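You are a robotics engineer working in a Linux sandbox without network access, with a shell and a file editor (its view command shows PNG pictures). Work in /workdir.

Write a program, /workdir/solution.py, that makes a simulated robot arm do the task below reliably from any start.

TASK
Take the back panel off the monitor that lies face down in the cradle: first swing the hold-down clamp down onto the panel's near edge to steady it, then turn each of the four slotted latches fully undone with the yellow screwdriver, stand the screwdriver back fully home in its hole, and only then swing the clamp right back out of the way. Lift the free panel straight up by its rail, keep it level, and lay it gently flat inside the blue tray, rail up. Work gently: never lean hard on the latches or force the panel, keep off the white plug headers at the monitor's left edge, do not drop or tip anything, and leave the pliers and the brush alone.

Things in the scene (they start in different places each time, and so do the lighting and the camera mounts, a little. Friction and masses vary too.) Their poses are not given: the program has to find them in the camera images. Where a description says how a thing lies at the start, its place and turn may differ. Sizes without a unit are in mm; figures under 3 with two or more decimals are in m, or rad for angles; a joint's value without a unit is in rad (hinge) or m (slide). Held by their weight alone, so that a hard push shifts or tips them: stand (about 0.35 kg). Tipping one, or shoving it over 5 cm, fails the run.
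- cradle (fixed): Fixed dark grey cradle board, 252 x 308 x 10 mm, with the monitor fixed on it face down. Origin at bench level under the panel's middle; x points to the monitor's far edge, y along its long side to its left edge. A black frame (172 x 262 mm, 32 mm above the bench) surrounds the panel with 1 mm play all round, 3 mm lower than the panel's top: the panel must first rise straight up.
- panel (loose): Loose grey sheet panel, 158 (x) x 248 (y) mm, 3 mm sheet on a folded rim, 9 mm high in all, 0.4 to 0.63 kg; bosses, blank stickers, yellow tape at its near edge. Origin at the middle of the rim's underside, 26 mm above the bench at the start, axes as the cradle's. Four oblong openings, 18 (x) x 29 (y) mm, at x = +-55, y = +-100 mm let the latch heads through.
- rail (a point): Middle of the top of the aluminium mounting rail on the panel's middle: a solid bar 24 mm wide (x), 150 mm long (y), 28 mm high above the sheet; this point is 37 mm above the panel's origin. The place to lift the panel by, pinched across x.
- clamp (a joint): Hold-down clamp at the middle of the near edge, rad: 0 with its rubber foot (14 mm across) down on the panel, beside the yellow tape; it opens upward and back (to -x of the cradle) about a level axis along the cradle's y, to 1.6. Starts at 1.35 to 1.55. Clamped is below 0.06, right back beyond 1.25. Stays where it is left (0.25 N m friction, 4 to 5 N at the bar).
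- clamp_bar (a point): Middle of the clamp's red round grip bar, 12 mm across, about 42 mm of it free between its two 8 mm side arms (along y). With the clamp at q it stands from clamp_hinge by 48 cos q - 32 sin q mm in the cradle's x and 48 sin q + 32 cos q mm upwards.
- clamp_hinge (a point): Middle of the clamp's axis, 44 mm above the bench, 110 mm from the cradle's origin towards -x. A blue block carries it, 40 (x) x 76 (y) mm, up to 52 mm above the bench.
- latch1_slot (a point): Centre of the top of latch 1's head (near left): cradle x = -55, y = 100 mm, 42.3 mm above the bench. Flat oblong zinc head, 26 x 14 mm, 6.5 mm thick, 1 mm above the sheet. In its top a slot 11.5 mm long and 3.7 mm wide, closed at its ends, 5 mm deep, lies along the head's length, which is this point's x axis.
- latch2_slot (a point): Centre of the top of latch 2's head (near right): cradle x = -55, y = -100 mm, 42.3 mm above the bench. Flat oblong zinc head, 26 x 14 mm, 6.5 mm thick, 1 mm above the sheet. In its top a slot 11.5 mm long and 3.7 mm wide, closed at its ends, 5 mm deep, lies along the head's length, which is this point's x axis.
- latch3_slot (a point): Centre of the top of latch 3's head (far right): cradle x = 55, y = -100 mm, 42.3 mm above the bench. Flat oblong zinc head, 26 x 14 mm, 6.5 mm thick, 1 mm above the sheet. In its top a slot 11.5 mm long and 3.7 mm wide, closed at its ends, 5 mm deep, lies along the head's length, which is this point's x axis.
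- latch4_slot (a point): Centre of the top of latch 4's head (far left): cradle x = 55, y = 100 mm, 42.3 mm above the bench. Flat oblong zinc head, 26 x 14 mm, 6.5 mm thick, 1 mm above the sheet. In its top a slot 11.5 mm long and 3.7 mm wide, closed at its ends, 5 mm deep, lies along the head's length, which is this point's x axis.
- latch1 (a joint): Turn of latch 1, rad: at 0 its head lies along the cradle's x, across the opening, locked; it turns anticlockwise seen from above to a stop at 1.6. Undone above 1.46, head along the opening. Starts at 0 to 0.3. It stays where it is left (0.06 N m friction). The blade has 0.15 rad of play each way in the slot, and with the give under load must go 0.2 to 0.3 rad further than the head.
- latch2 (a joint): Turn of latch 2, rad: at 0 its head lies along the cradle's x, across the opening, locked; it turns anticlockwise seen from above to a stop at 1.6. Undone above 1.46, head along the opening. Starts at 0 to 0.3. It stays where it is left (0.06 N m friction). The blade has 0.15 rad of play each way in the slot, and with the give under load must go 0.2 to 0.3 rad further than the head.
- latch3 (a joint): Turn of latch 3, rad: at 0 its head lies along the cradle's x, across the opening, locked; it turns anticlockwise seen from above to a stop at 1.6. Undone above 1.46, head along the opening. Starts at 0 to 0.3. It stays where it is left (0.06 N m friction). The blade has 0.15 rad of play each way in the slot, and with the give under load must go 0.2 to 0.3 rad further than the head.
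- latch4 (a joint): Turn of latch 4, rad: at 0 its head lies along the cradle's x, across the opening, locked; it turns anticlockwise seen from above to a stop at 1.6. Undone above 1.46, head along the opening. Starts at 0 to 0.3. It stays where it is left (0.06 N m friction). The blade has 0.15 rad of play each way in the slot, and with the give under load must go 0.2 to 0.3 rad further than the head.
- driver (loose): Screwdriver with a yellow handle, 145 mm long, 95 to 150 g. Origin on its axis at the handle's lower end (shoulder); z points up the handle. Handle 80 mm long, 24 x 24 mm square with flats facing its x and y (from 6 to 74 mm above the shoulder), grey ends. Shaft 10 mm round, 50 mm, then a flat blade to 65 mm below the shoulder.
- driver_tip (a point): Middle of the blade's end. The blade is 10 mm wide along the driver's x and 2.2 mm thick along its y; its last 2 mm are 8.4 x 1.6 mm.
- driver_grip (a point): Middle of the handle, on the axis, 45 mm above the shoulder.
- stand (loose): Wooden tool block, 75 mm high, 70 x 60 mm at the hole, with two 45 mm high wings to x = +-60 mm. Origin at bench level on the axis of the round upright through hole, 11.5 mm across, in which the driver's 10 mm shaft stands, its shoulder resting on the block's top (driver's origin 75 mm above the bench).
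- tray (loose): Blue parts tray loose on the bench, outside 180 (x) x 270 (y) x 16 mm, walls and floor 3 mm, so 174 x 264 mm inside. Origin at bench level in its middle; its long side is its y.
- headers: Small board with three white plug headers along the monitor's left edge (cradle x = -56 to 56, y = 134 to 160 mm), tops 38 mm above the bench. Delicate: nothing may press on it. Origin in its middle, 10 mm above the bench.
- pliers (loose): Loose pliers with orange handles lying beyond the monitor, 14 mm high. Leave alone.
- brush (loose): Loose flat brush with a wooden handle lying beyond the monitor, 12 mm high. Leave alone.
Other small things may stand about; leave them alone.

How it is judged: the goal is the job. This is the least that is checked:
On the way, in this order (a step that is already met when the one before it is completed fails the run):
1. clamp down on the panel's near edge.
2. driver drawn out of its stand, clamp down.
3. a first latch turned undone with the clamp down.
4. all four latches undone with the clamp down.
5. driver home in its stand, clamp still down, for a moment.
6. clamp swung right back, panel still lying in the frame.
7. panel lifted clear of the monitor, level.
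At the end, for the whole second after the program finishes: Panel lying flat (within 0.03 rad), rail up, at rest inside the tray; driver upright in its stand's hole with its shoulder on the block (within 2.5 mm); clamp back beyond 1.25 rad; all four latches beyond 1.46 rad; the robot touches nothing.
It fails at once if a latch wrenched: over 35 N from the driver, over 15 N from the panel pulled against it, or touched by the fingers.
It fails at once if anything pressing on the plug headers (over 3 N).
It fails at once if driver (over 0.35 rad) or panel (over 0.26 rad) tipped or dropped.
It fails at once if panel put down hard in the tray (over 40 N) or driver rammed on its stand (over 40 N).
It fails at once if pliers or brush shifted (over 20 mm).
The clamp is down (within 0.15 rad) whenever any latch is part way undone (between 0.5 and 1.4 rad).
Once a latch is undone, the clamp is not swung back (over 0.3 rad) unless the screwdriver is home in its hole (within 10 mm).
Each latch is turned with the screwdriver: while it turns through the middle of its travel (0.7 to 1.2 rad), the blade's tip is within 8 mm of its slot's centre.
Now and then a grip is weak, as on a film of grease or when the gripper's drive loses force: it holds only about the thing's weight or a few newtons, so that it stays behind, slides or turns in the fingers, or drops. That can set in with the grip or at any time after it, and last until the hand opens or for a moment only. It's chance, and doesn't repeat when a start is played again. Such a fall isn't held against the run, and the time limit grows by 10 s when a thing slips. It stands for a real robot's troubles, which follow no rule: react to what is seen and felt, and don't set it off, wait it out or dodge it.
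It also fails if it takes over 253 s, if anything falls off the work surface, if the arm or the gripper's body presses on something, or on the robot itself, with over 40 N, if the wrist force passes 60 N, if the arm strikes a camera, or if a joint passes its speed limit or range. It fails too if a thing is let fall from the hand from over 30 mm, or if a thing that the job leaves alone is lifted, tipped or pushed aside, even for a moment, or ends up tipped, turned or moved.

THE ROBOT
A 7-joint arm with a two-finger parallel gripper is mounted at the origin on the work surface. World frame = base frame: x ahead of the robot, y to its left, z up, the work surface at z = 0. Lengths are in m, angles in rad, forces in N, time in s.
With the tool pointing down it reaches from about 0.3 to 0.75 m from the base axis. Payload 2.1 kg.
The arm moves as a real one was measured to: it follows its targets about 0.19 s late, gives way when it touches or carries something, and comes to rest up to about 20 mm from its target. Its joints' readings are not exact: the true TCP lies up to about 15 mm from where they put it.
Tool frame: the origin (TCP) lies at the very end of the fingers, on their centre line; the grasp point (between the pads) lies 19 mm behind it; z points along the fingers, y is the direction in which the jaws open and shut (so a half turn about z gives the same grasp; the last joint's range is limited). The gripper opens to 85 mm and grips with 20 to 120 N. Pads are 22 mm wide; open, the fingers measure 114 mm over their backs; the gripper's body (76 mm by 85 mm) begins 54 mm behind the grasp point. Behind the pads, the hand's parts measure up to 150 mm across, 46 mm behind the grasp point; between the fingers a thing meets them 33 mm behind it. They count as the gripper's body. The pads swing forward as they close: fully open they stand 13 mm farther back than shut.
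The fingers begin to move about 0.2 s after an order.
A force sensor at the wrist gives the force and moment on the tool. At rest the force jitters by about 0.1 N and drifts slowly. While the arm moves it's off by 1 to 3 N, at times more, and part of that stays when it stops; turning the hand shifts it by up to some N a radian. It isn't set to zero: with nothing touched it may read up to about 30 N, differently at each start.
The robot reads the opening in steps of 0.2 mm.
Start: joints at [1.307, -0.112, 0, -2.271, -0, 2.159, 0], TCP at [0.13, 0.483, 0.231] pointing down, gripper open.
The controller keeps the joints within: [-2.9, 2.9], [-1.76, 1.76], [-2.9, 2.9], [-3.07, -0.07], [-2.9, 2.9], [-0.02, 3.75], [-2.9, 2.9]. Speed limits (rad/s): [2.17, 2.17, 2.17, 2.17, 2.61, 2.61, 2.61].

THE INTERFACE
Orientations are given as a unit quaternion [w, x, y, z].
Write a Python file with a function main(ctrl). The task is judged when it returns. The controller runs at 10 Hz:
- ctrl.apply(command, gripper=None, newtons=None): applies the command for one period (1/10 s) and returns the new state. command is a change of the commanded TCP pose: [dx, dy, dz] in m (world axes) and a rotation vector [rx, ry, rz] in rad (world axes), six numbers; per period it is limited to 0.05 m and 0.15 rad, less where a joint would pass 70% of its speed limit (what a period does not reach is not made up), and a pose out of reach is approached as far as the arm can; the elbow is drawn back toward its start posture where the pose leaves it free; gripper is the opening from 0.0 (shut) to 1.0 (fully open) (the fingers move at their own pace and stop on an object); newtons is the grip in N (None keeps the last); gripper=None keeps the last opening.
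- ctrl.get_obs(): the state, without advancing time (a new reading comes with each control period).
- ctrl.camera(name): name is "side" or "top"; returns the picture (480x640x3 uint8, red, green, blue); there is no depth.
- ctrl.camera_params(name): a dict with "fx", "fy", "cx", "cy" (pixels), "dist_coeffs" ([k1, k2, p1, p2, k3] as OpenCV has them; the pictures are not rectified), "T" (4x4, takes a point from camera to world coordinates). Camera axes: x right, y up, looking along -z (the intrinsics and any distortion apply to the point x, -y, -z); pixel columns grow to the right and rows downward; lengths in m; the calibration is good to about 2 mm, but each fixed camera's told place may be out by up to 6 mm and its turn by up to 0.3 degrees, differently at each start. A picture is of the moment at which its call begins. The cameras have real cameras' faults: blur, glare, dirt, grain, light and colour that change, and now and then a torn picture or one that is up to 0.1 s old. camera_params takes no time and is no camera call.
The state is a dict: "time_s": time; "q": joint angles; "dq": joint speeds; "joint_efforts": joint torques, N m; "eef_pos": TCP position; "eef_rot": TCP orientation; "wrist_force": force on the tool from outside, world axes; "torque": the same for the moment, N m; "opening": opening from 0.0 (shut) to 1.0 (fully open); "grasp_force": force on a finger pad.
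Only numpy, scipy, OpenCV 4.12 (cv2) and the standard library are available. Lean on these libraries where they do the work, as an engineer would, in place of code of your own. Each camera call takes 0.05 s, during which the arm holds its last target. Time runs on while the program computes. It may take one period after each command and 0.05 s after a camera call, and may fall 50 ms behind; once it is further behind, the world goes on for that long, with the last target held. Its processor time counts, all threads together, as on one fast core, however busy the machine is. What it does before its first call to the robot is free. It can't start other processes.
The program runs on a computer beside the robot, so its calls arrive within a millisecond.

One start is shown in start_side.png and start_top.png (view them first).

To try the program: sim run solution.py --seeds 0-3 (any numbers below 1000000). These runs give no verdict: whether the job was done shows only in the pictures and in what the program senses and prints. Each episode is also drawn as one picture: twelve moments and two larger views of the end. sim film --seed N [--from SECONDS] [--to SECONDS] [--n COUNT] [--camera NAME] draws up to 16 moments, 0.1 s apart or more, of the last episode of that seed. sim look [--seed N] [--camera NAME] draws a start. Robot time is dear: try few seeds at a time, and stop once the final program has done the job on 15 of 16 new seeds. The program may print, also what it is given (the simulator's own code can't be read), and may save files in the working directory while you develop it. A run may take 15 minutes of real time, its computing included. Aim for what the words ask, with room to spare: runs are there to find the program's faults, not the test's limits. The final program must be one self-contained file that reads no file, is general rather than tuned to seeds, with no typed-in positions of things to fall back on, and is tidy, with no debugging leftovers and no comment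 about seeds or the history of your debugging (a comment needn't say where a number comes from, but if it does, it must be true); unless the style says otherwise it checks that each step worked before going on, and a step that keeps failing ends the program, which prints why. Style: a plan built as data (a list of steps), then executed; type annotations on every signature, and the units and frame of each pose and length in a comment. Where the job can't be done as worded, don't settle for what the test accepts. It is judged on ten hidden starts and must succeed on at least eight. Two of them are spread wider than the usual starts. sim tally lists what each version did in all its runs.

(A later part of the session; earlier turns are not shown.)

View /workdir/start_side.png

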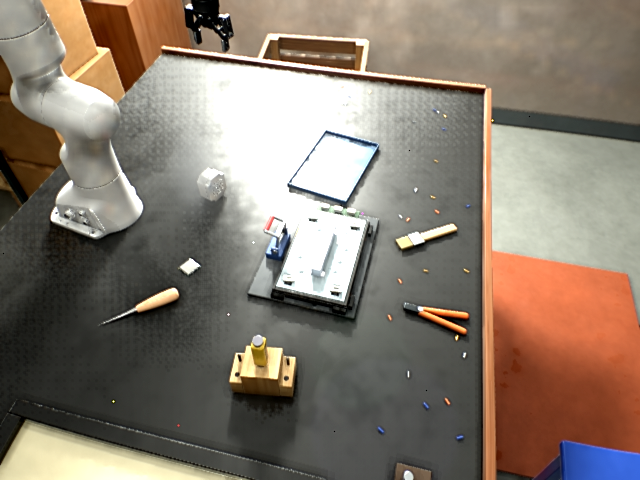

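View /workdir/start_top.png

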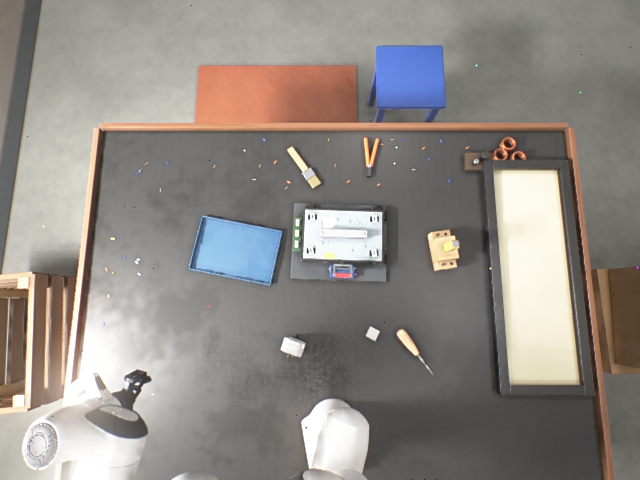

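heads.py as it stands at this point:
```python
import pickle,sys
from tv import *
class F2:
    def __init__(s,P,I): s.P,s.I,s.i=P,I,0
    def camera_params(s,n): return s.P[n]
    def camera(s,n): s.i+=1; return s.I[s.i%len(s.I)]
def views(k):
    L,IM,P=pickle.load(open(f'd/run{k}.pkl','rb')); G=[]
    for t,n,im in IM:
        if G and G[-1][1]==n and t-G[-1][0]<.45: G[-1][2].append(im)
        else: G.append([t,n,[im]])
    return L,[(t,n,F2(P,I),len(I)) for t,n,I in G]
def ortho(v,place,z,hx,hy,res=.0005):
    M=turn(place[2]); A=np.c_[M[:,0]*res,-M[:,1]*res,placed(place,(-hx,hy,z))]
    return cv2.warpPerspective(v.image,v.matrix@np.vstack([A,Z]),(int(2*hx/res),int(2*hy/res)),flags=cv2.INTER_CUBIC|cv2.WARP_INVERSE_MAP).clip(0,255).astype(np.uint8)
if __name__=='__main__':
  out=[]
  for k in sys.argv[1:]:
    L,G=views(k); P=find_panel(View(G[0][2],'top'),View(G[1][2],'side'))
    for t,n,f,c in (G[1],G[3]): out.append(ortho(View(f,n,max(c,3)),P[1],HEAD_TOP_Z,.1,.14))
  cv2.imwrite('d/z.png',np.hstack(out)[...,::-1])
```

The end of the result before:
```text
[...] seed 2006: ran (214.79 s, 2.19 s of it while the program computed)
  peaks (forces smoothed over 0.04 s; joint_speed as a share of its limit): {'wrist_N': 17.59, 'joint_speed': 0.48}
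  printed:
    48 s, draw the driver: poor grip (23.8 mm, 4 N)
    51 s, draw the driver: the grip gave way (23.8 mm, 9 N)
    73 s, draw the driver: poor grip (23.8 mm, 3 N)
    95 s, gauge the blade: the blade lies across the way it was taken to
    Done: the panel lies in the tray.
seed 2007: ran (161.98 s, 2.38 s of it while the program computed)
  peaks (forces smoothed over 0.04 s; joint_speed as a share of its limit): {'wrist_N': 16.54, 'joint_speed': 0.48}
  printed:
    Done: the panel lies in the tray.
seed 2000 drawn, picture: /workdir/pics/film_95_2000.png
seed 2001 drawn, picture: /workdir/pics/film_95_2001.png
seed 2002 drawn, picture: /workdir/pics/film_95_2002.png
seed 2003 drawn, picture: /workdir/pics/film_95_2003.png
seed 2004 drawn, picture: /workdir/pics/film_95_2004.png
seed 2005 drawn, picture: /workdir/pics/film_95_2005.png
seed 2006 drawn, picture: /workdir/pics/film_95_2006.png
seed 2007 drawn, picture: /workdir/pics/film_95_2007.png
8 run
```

```bash
cd /workdir; sim run solution.py --seeds 2008-2015 | grep -v drawn; cat > mont.py <<'E'
import cv2,glob,numpy as np,sys
def end(s):
    im=cv2.imread(sorted(glob.glob(f'pics/film_*_{s}.png'))[-1])[675:]
    a=cv2.resize(im[150:330,140:460],None,fx=1.3,fy=1.3,interpolation=cv2.INTER_CUBIC); b=cv2.resize(im[80:420,770:1070],None,fx=1.8,fy=1.8,interpolation=cv2.INTER_CUBIC)
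    a=cv2.resize(a,(b.shape[1],304)); o=np.vstack([a,b]); cv2.putText(o,str(s),(5,20),0,.7,(0,255,255),2); return o
for n,s0 in enumerate(map(int,sys.argv[1:])): cv2.imwrite(f'd/e{n}.png',np.vstack([np.hstack([end(s) for s in range(a,a+4)]) for a in (s0,s0+4)]))
E
python3 mont.py 2000 2008; sim tally | tail -4
```

View /workdir/d/e0.png

View /workdir/d/e1.png

```text
seed 2008: ran (165.11 s, 1.91 s of it while the program computed)
  peaks (forces smoothed over 0.04 s; joint_speed as a share of its limit): {'wrist_N': 17.24, 'joint_speed': 0.5}
  printed:
    Done: the panel lies in the tray.
seed 2009: ran (164.01 s, 2.21 s of it while the program computed)
  peaks (forces smoothed over 0.04 s; joint_speed as a share of its limit): {'wrist_N': 17.07, 'joint_speed': 0.48}
  printed:
    Done: the panel lies in the tray.
seed 2010: ran (182.88 s, 1.98 s of it while the program computed)
  peaks (forces smoothed over 0.04 s; joint_speed as a share of its limit): {'wrist_N': 15.4, 'joint_speed': 0.48}
  printed:
    62 s, gauge the blade: the blade lies across the way it was taken to
    Done: the panel lies in the tray.
seed 2011: ran (169.53 s, 2.13 s of it while the program computed)
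  peaks (forces smoothed over 0.04 s; joint_speed as a share of its limit): {'wrist_N': 17.4, 'joint_speed': 0.48}
  printed:
    Done: the panel lies in the tray.
seed 2012: ran (168.74 s, 1.64 s of it while the program computed)
  peaks (forces smoothed over 0.04 s; joint_speed as a share of its limit): {'wrist_N': 17.91, 'joint_speed': 0.5}
  printed:
    Done: the panel lies in the tray.
seed 2013: ran (175.42 s, 1.72 s of it while the program computed)
  peaks (forces smoothed over 0.04 s; joint_speed as a share of its limit): {'wrist_N': 16.99, 'joint_speed': 0.53}
  printed:
    48 s, draw the driver: poor grip (23.8 mm, 16 N)
    Done: the panel lies in the tray.
seed 2014: ran (188.74 s, 2.44 s of it while the program computed)
  peaks (forces smoothed over 0.04 s; joint_speed as a share of its limit): {'wrist_N': 17.7, 'joint_speed': 0.48}
  printed:
    62 s, gauge the blade: the blade lies across the way it was taken to
    Done: the panel lies in the tray.
seed 2015: ran (164.83 s, 1.93 s of it while the program computed)
  peaks (forces smoothed over 0.04 s; joint_speed as a share of its limit): {'wrist_N': 18.01, 'joint_speed': 0.55}
  printed:
    Done: the panel lies in the tray.
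8 run
version 13, injD.py: 1 runs, on seeds 17; peak wrist force 18 N, highest fall 0 mm, largest shift of a thing to be left alone 0 mm
version 14, injC.py: 4 runs, on seeds 15,18-20; peak wrist force 6 N, highest fall 0 mm, largest shift of a thing to be left alone 0 mm
version 15, injC.py: 3 runs, on seeds 15,18-19; peak wrist force 6 N, highest fall 0 mm, largest shift of a thing to be left alone 0 mm
version 16, solution.py as it stands: 16 runs, on seeds 2000-2015; peak wrist force 18 N, highest fall 0 mm, largest shift of a thing to be left alone 0 mm
```

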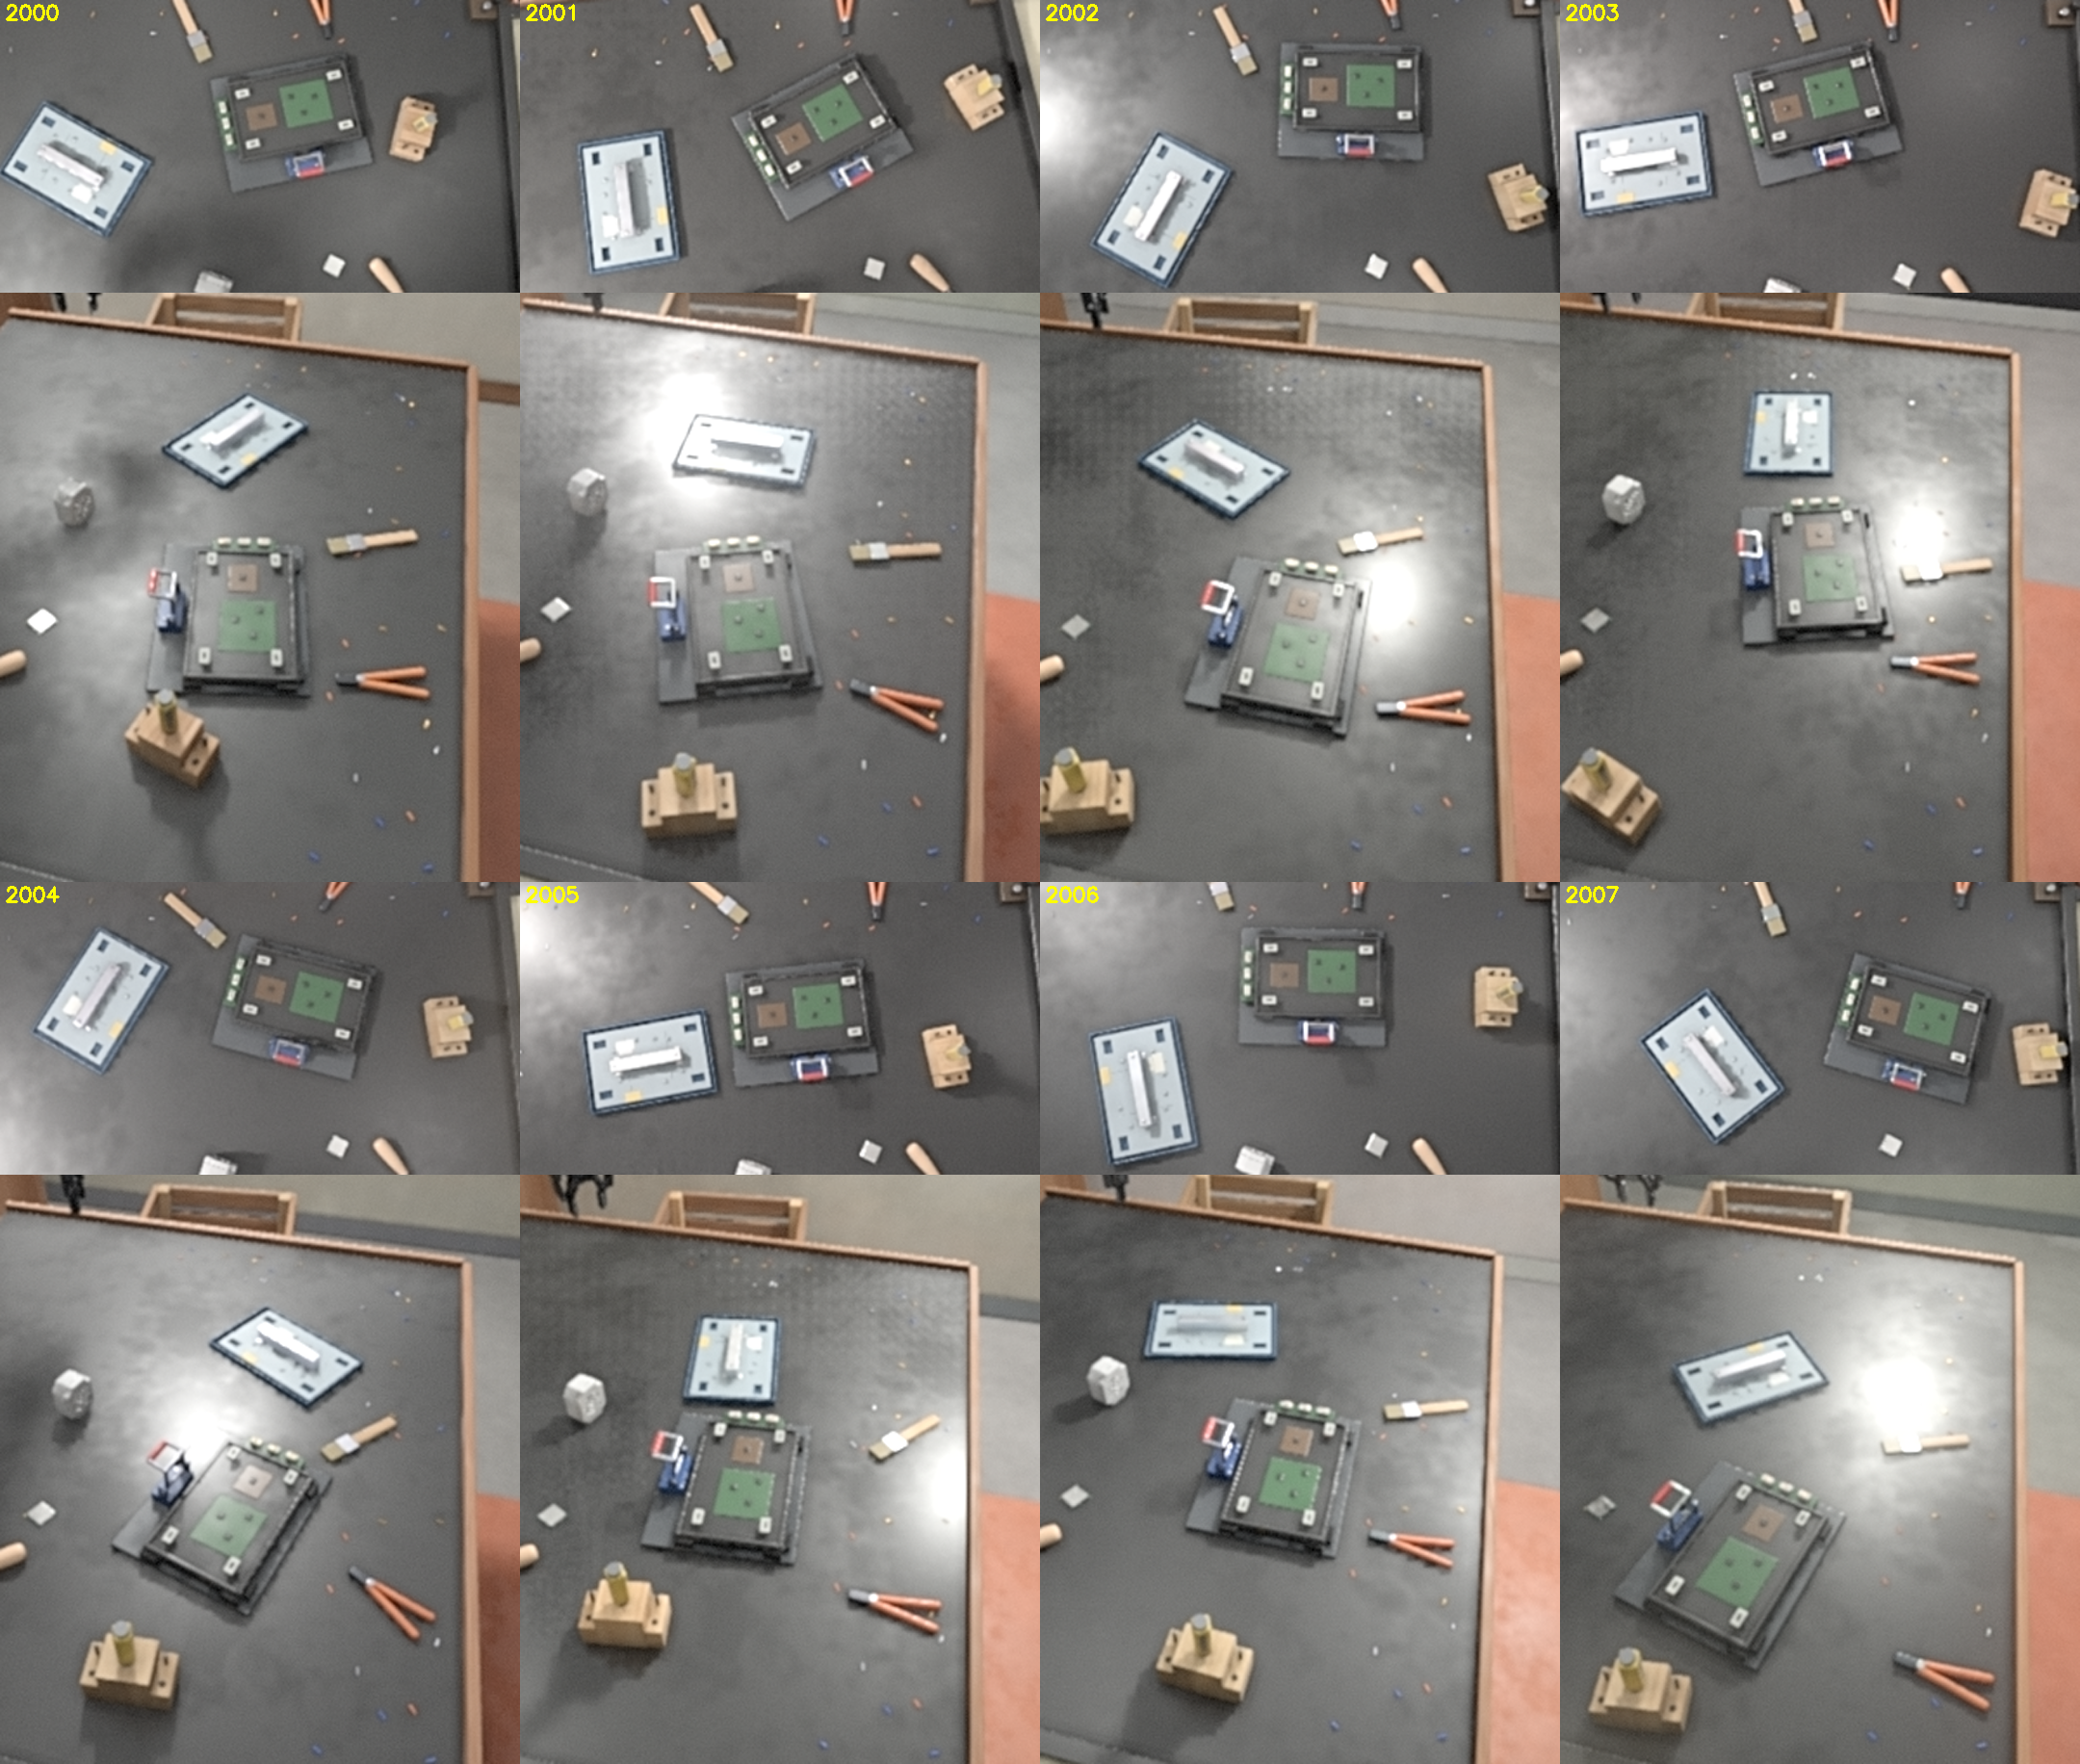

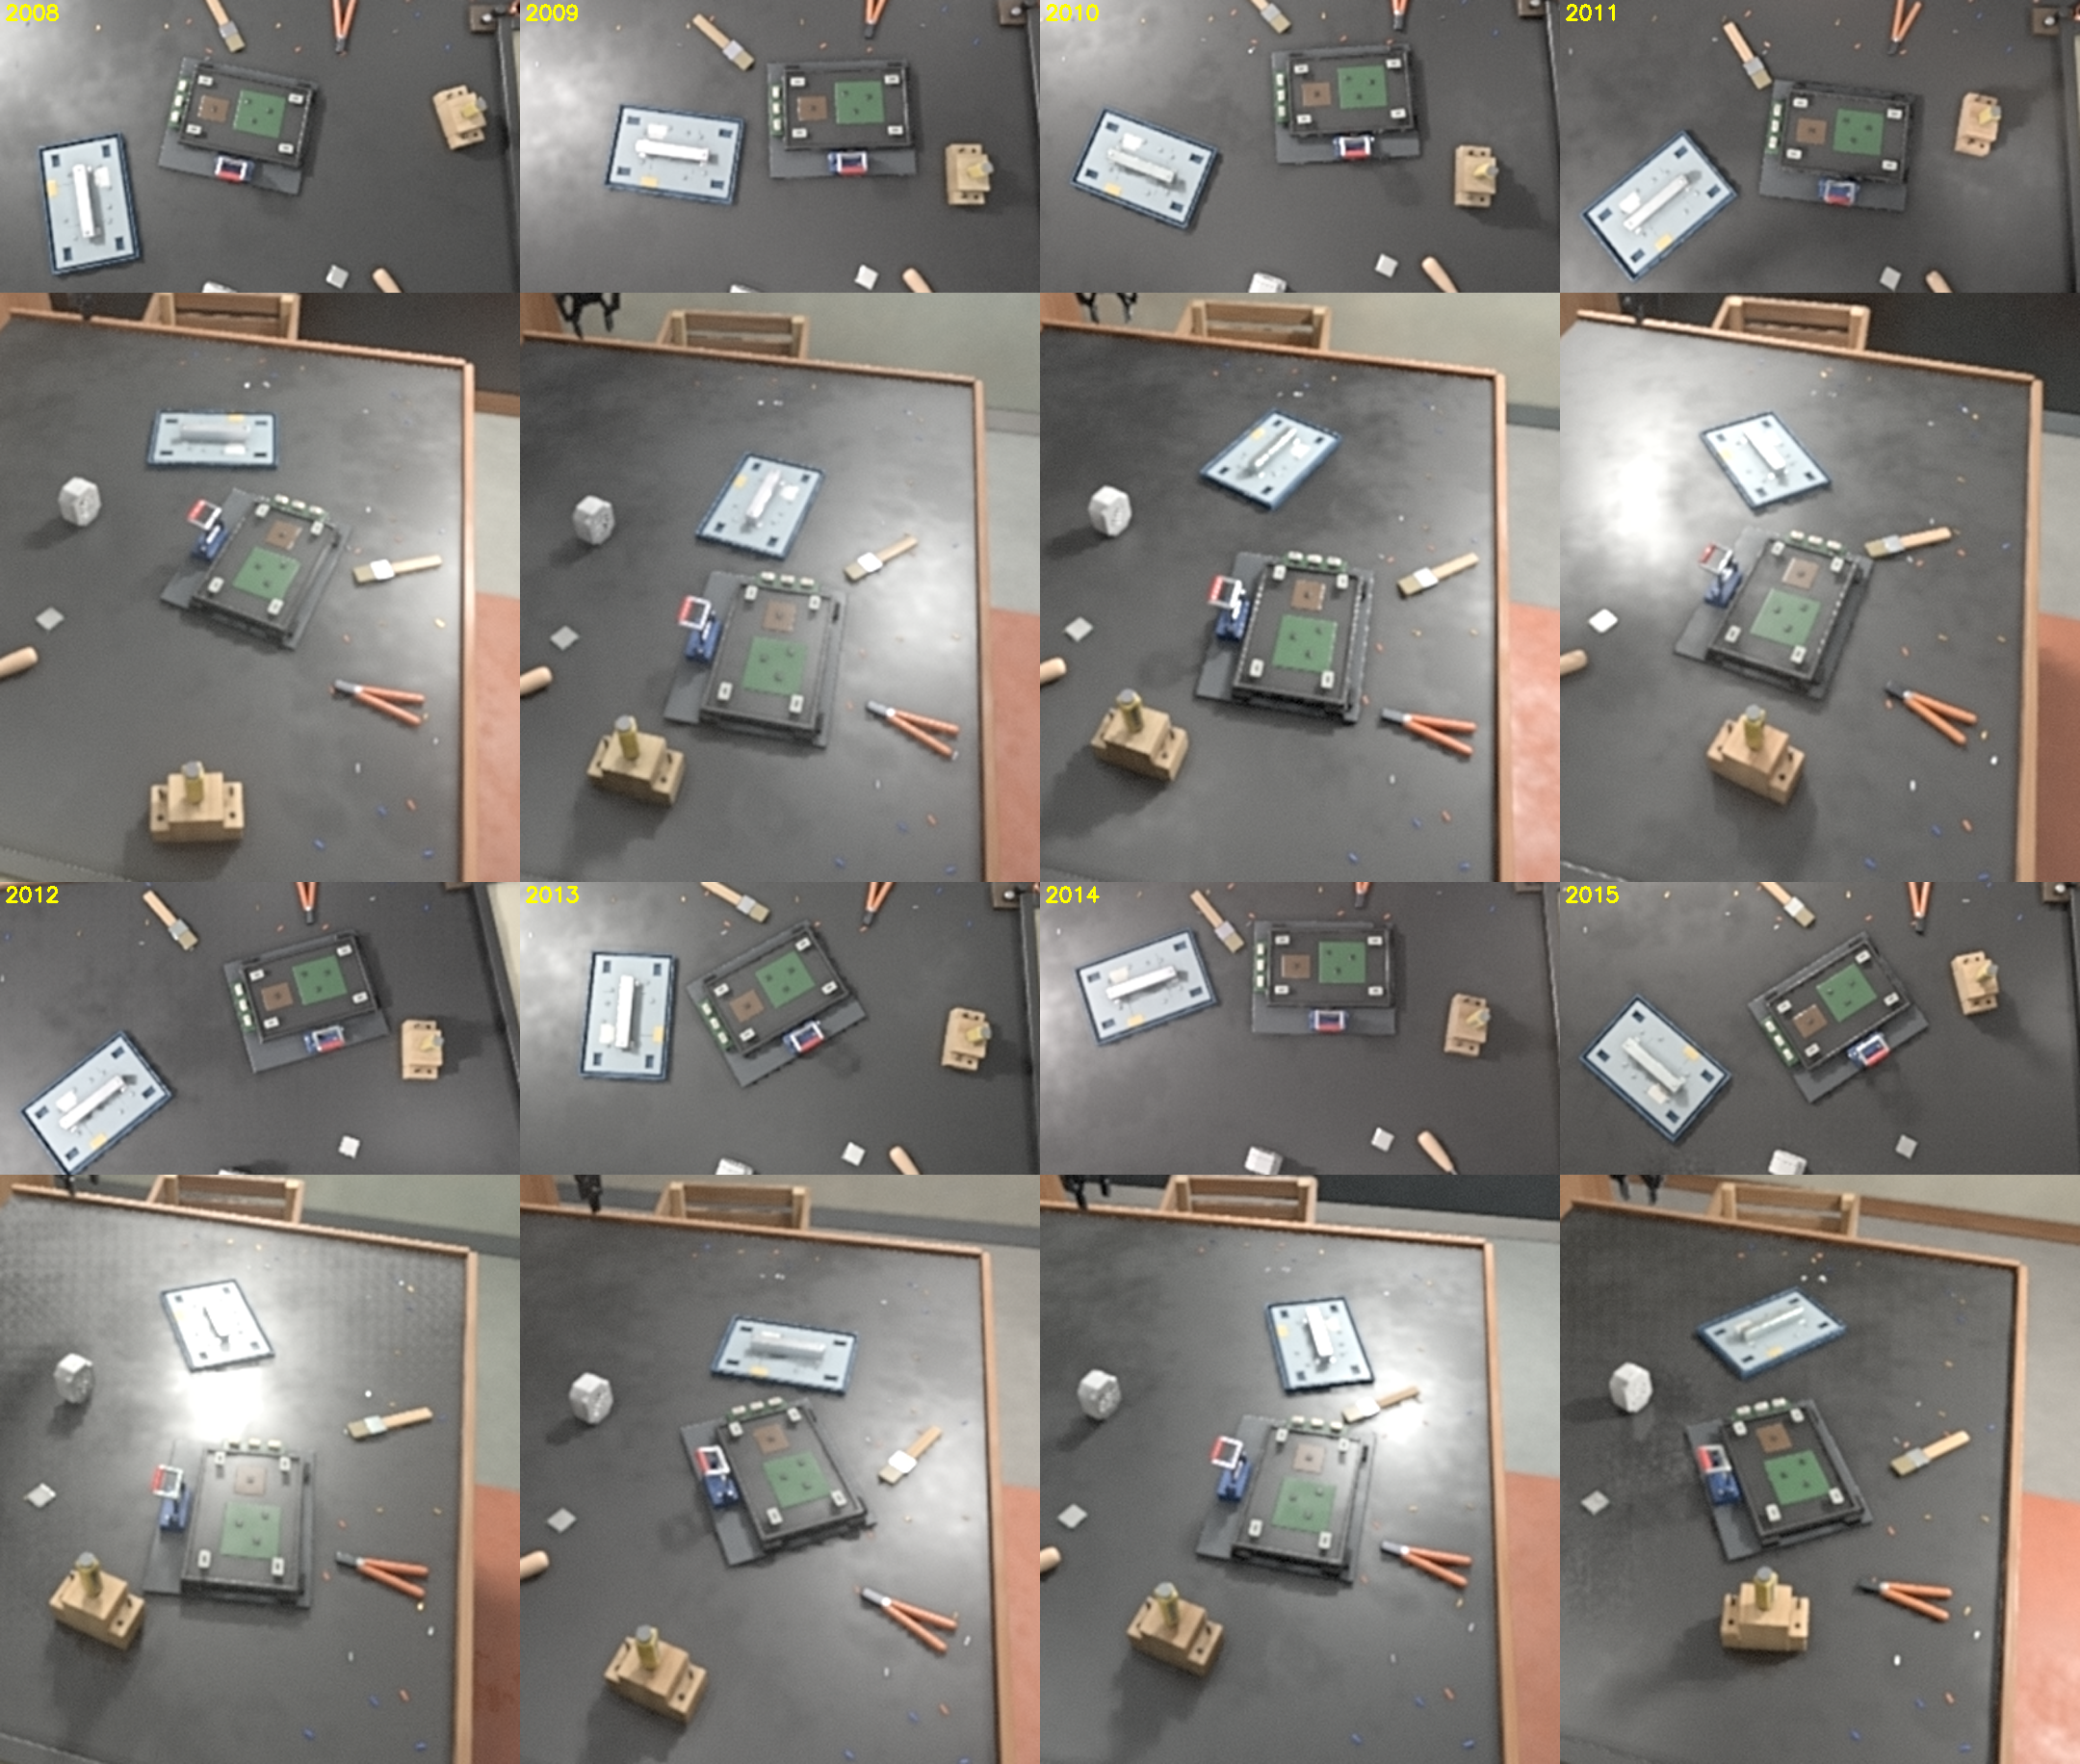

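```bash
cd /workdir; cat > t15.py <<'E'
from heads import views
exec(open('solution.py').read())
H=[(.013,.007,HEAD_TOP_Z,HEAD_TOP_Z)]; A=[]
for k in (6,7,8,9,10,11,15):
    L,G=views(k); j=Job.__new__(Job)
    top,side=View(G[0][2],'top'),View(G[1][2],'side'); j.panel_seen=P=find_panel(top,side); j.tray_seen=find_tray(top,side,P); j.locate_driver(top,side)
    r=[]
    for g,mm in((G[-2],0),(G[-1],j.mismatch)):
        v=View(g[2],g[1]); row=[]
        for x,y in LATCHES.values():
            p=np.r_[placed(P,(x,y,0))[:2],P[2]+1.5]+mm; p=p+best_shift(v,[(H,p)],.006)[0]; row.append(fit_edges(v,H,p,(1,1))[0][2]-P[2])
        r.append(row)
    A.append(r); print(k,np.round(r,2).tolist())
A=np.array(A); print(np.median(A,axis=(0,2)),A.std(axis=(0,2)),A.mean(1).min())
E
python3 t15.py; sim tally; cmp <(sed '/#DBG/d' full.py) solution.py && echo same
```

```text
6 [[1.61, 1.62, 1.52, 1.6], [1.87, 1.5, 1.83, 1.57]]
7 [[1.61, 1.6, 1.62, 1.62], [0.88, 1.59, 1.64, 1.63]]
8 [[1.52, 1.52, 1.56, 1.52], [1.55, 1.56, 1.52, 1.56]]
9 [[1.59, 1.6, 1.62, 1.61], [1.63, 1.6, 1.63, 1.62]]
10 [[1.6, 1.58, 1.6, 1.55], [1.61, 1.63, 1.6, 1.65]]
11 [[1.54, 1.5, 1.54, 1.51], [1.52, 1.5, 1.54, 1.54]]
15 [[1.59, 1.58, 1.6, 1.6], [1.65, 1.64, 1.6, 1.58]]
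[1.593 1.599] [0.039 0.157] 1.2483348078151015
versions 1-4: 14 runs
version 5, try.py: 2 runs, on seeds 4-5; peak wrist force 17 N, highest fall 0 mm, largest shift of a thing to be left alone 0 mm
version 6, try.py: 2 runs, on seeds 6-7; peak wrist force 19 N, highest fall 0 mm, largest shift of a thing to be left alone 0 mm
version 7, try.py: 4 runs, on seeds 8-11; peak wrist force 47 N, highest fall 3 mm, largest shift of a thing to be left alone 0 mm
version 8, probe0.py: 48 runs, on seeds 100-147; peak wrist force 0 N, highest fall 0 mm, largest shift of a thing to be left alone 0 mm
version 9, try.py: 4 runs, on seeds 0-2,11; peak wrist force 17 N, highest fall 0 mm, largest shift of a thing to be left alone 0 mm
version 10, injA.py: 1 runs, on seeds 12; peak wrist force 25 N, highest fall 0 mm, largest shift of a thing to be left alone 0 mm
version 11, injB.py: 1 runs, on seeds 13; peak wrist force 16 N, highest fall 14 mm, largest shift of a thing to be left alone 0 mm
version 12, injC.py: 3 runs, on seeds 14-16; peak wrist force 8 N, highest fall 0 mm, largest shift of a thing to be left alone 0 mm
version 13, injD.py: 1 runs, on seeds 17; peak wrist force 18 N, highest fall 0 mm, largest shift of a thing to be left alone 0 mm
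version 14, injC.py: 4 runs, on seeds 15,18-20; peak wrist force 6 N, highest fall 0 mm, largest shift of a thing to be left alone 0 mm
version 15, injC.py: 3 runs, on seeds 15,18-19; peak wrist force 6 N, highest fall 0 mm, largest shift of a thing to be left alone 0 mm
version 16, solution.py as it stands: 16 runs, on seeds 2000-2015; peak wrist force 18 N, highest fall 0 mm, largest shift of a thing to be left alone 0 mm
same
```

```bash
cd /workdir && python3 -c "import ast;ast.parse(open('solution.py').read());print('parses')" && wc -l solution.py && grep -n -i -E "seed|DBG|open\(" solution.py; sim tally | tail -25
```

```text
parses
1156 solution.py
versions 1-4: 14 runs
version 5, try.py: 2 runs, on seeds 4-5; peak wrist force 17 N, highest fall 0 mm, largest shift of a thing to be left alone 0 mm
version 6, try.py: 2 runs, on seeds 6-7; peak wrist force 19 N, highest fall 0 mm, largest shift of a thing to be left alone 0 mm
version 7, try.py: 4 runs, on seeds 8-11; peak wrist force 47 N, highest fall 3 mm, largest shift of a thing to be left alone 0 mm
version 8, probe0.py: 48 runs, on seeds 100-147; peak wrist force 0 N, highest fall 0 mm, largest shift of a thing to be left alone 0 mm
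version 9, try.py: 4 runs, on seeds 0-2,11; peak wrist force 17 N, highest fall 0 mm, largest shift of a thing to be left alone 0 mm
version 10, injA.py: 1 runs, on seeds 12; peak wrist force 25 N, highest fall 0 mm, largest shift of a thing to be left alone 0 mm
version 11, injB.py: 1 runs, on seeds 13; peak wrist force 16 N, highest fall 14 mm, largest shift of a thing to be left alone 0 mm
version 12, injC.py: 3 runs, on seeds 14-16; peak wrist force 8 N, highest fall 0 mm, largest shift of a thing to be left alone 0 mm
version 13, injD.py: 1 runs, on seeds 17; peak wrist force 18 N, highest fall 0 mm, largest shift of a thing to be left alone 0 mm
version 14, injC.py: 4 runs, on seeds 15,18-20; peak wrist force 6 N, highest fall 0 mm, largest shift of a thing to be left alone 0 mm
version 15, injC.py: 3 runs, on seeds 15,18-19; peak wrist force 6 N, highest fall 0 mm, largest shift of a thing to be left alone 0 mm
version 16, solution.py as it stands: 16 runs, on seeds 2000-2015; peak wrist force 18 N, highest fall 0 mm, largest shift of a thing to be left alone 0 mm
```

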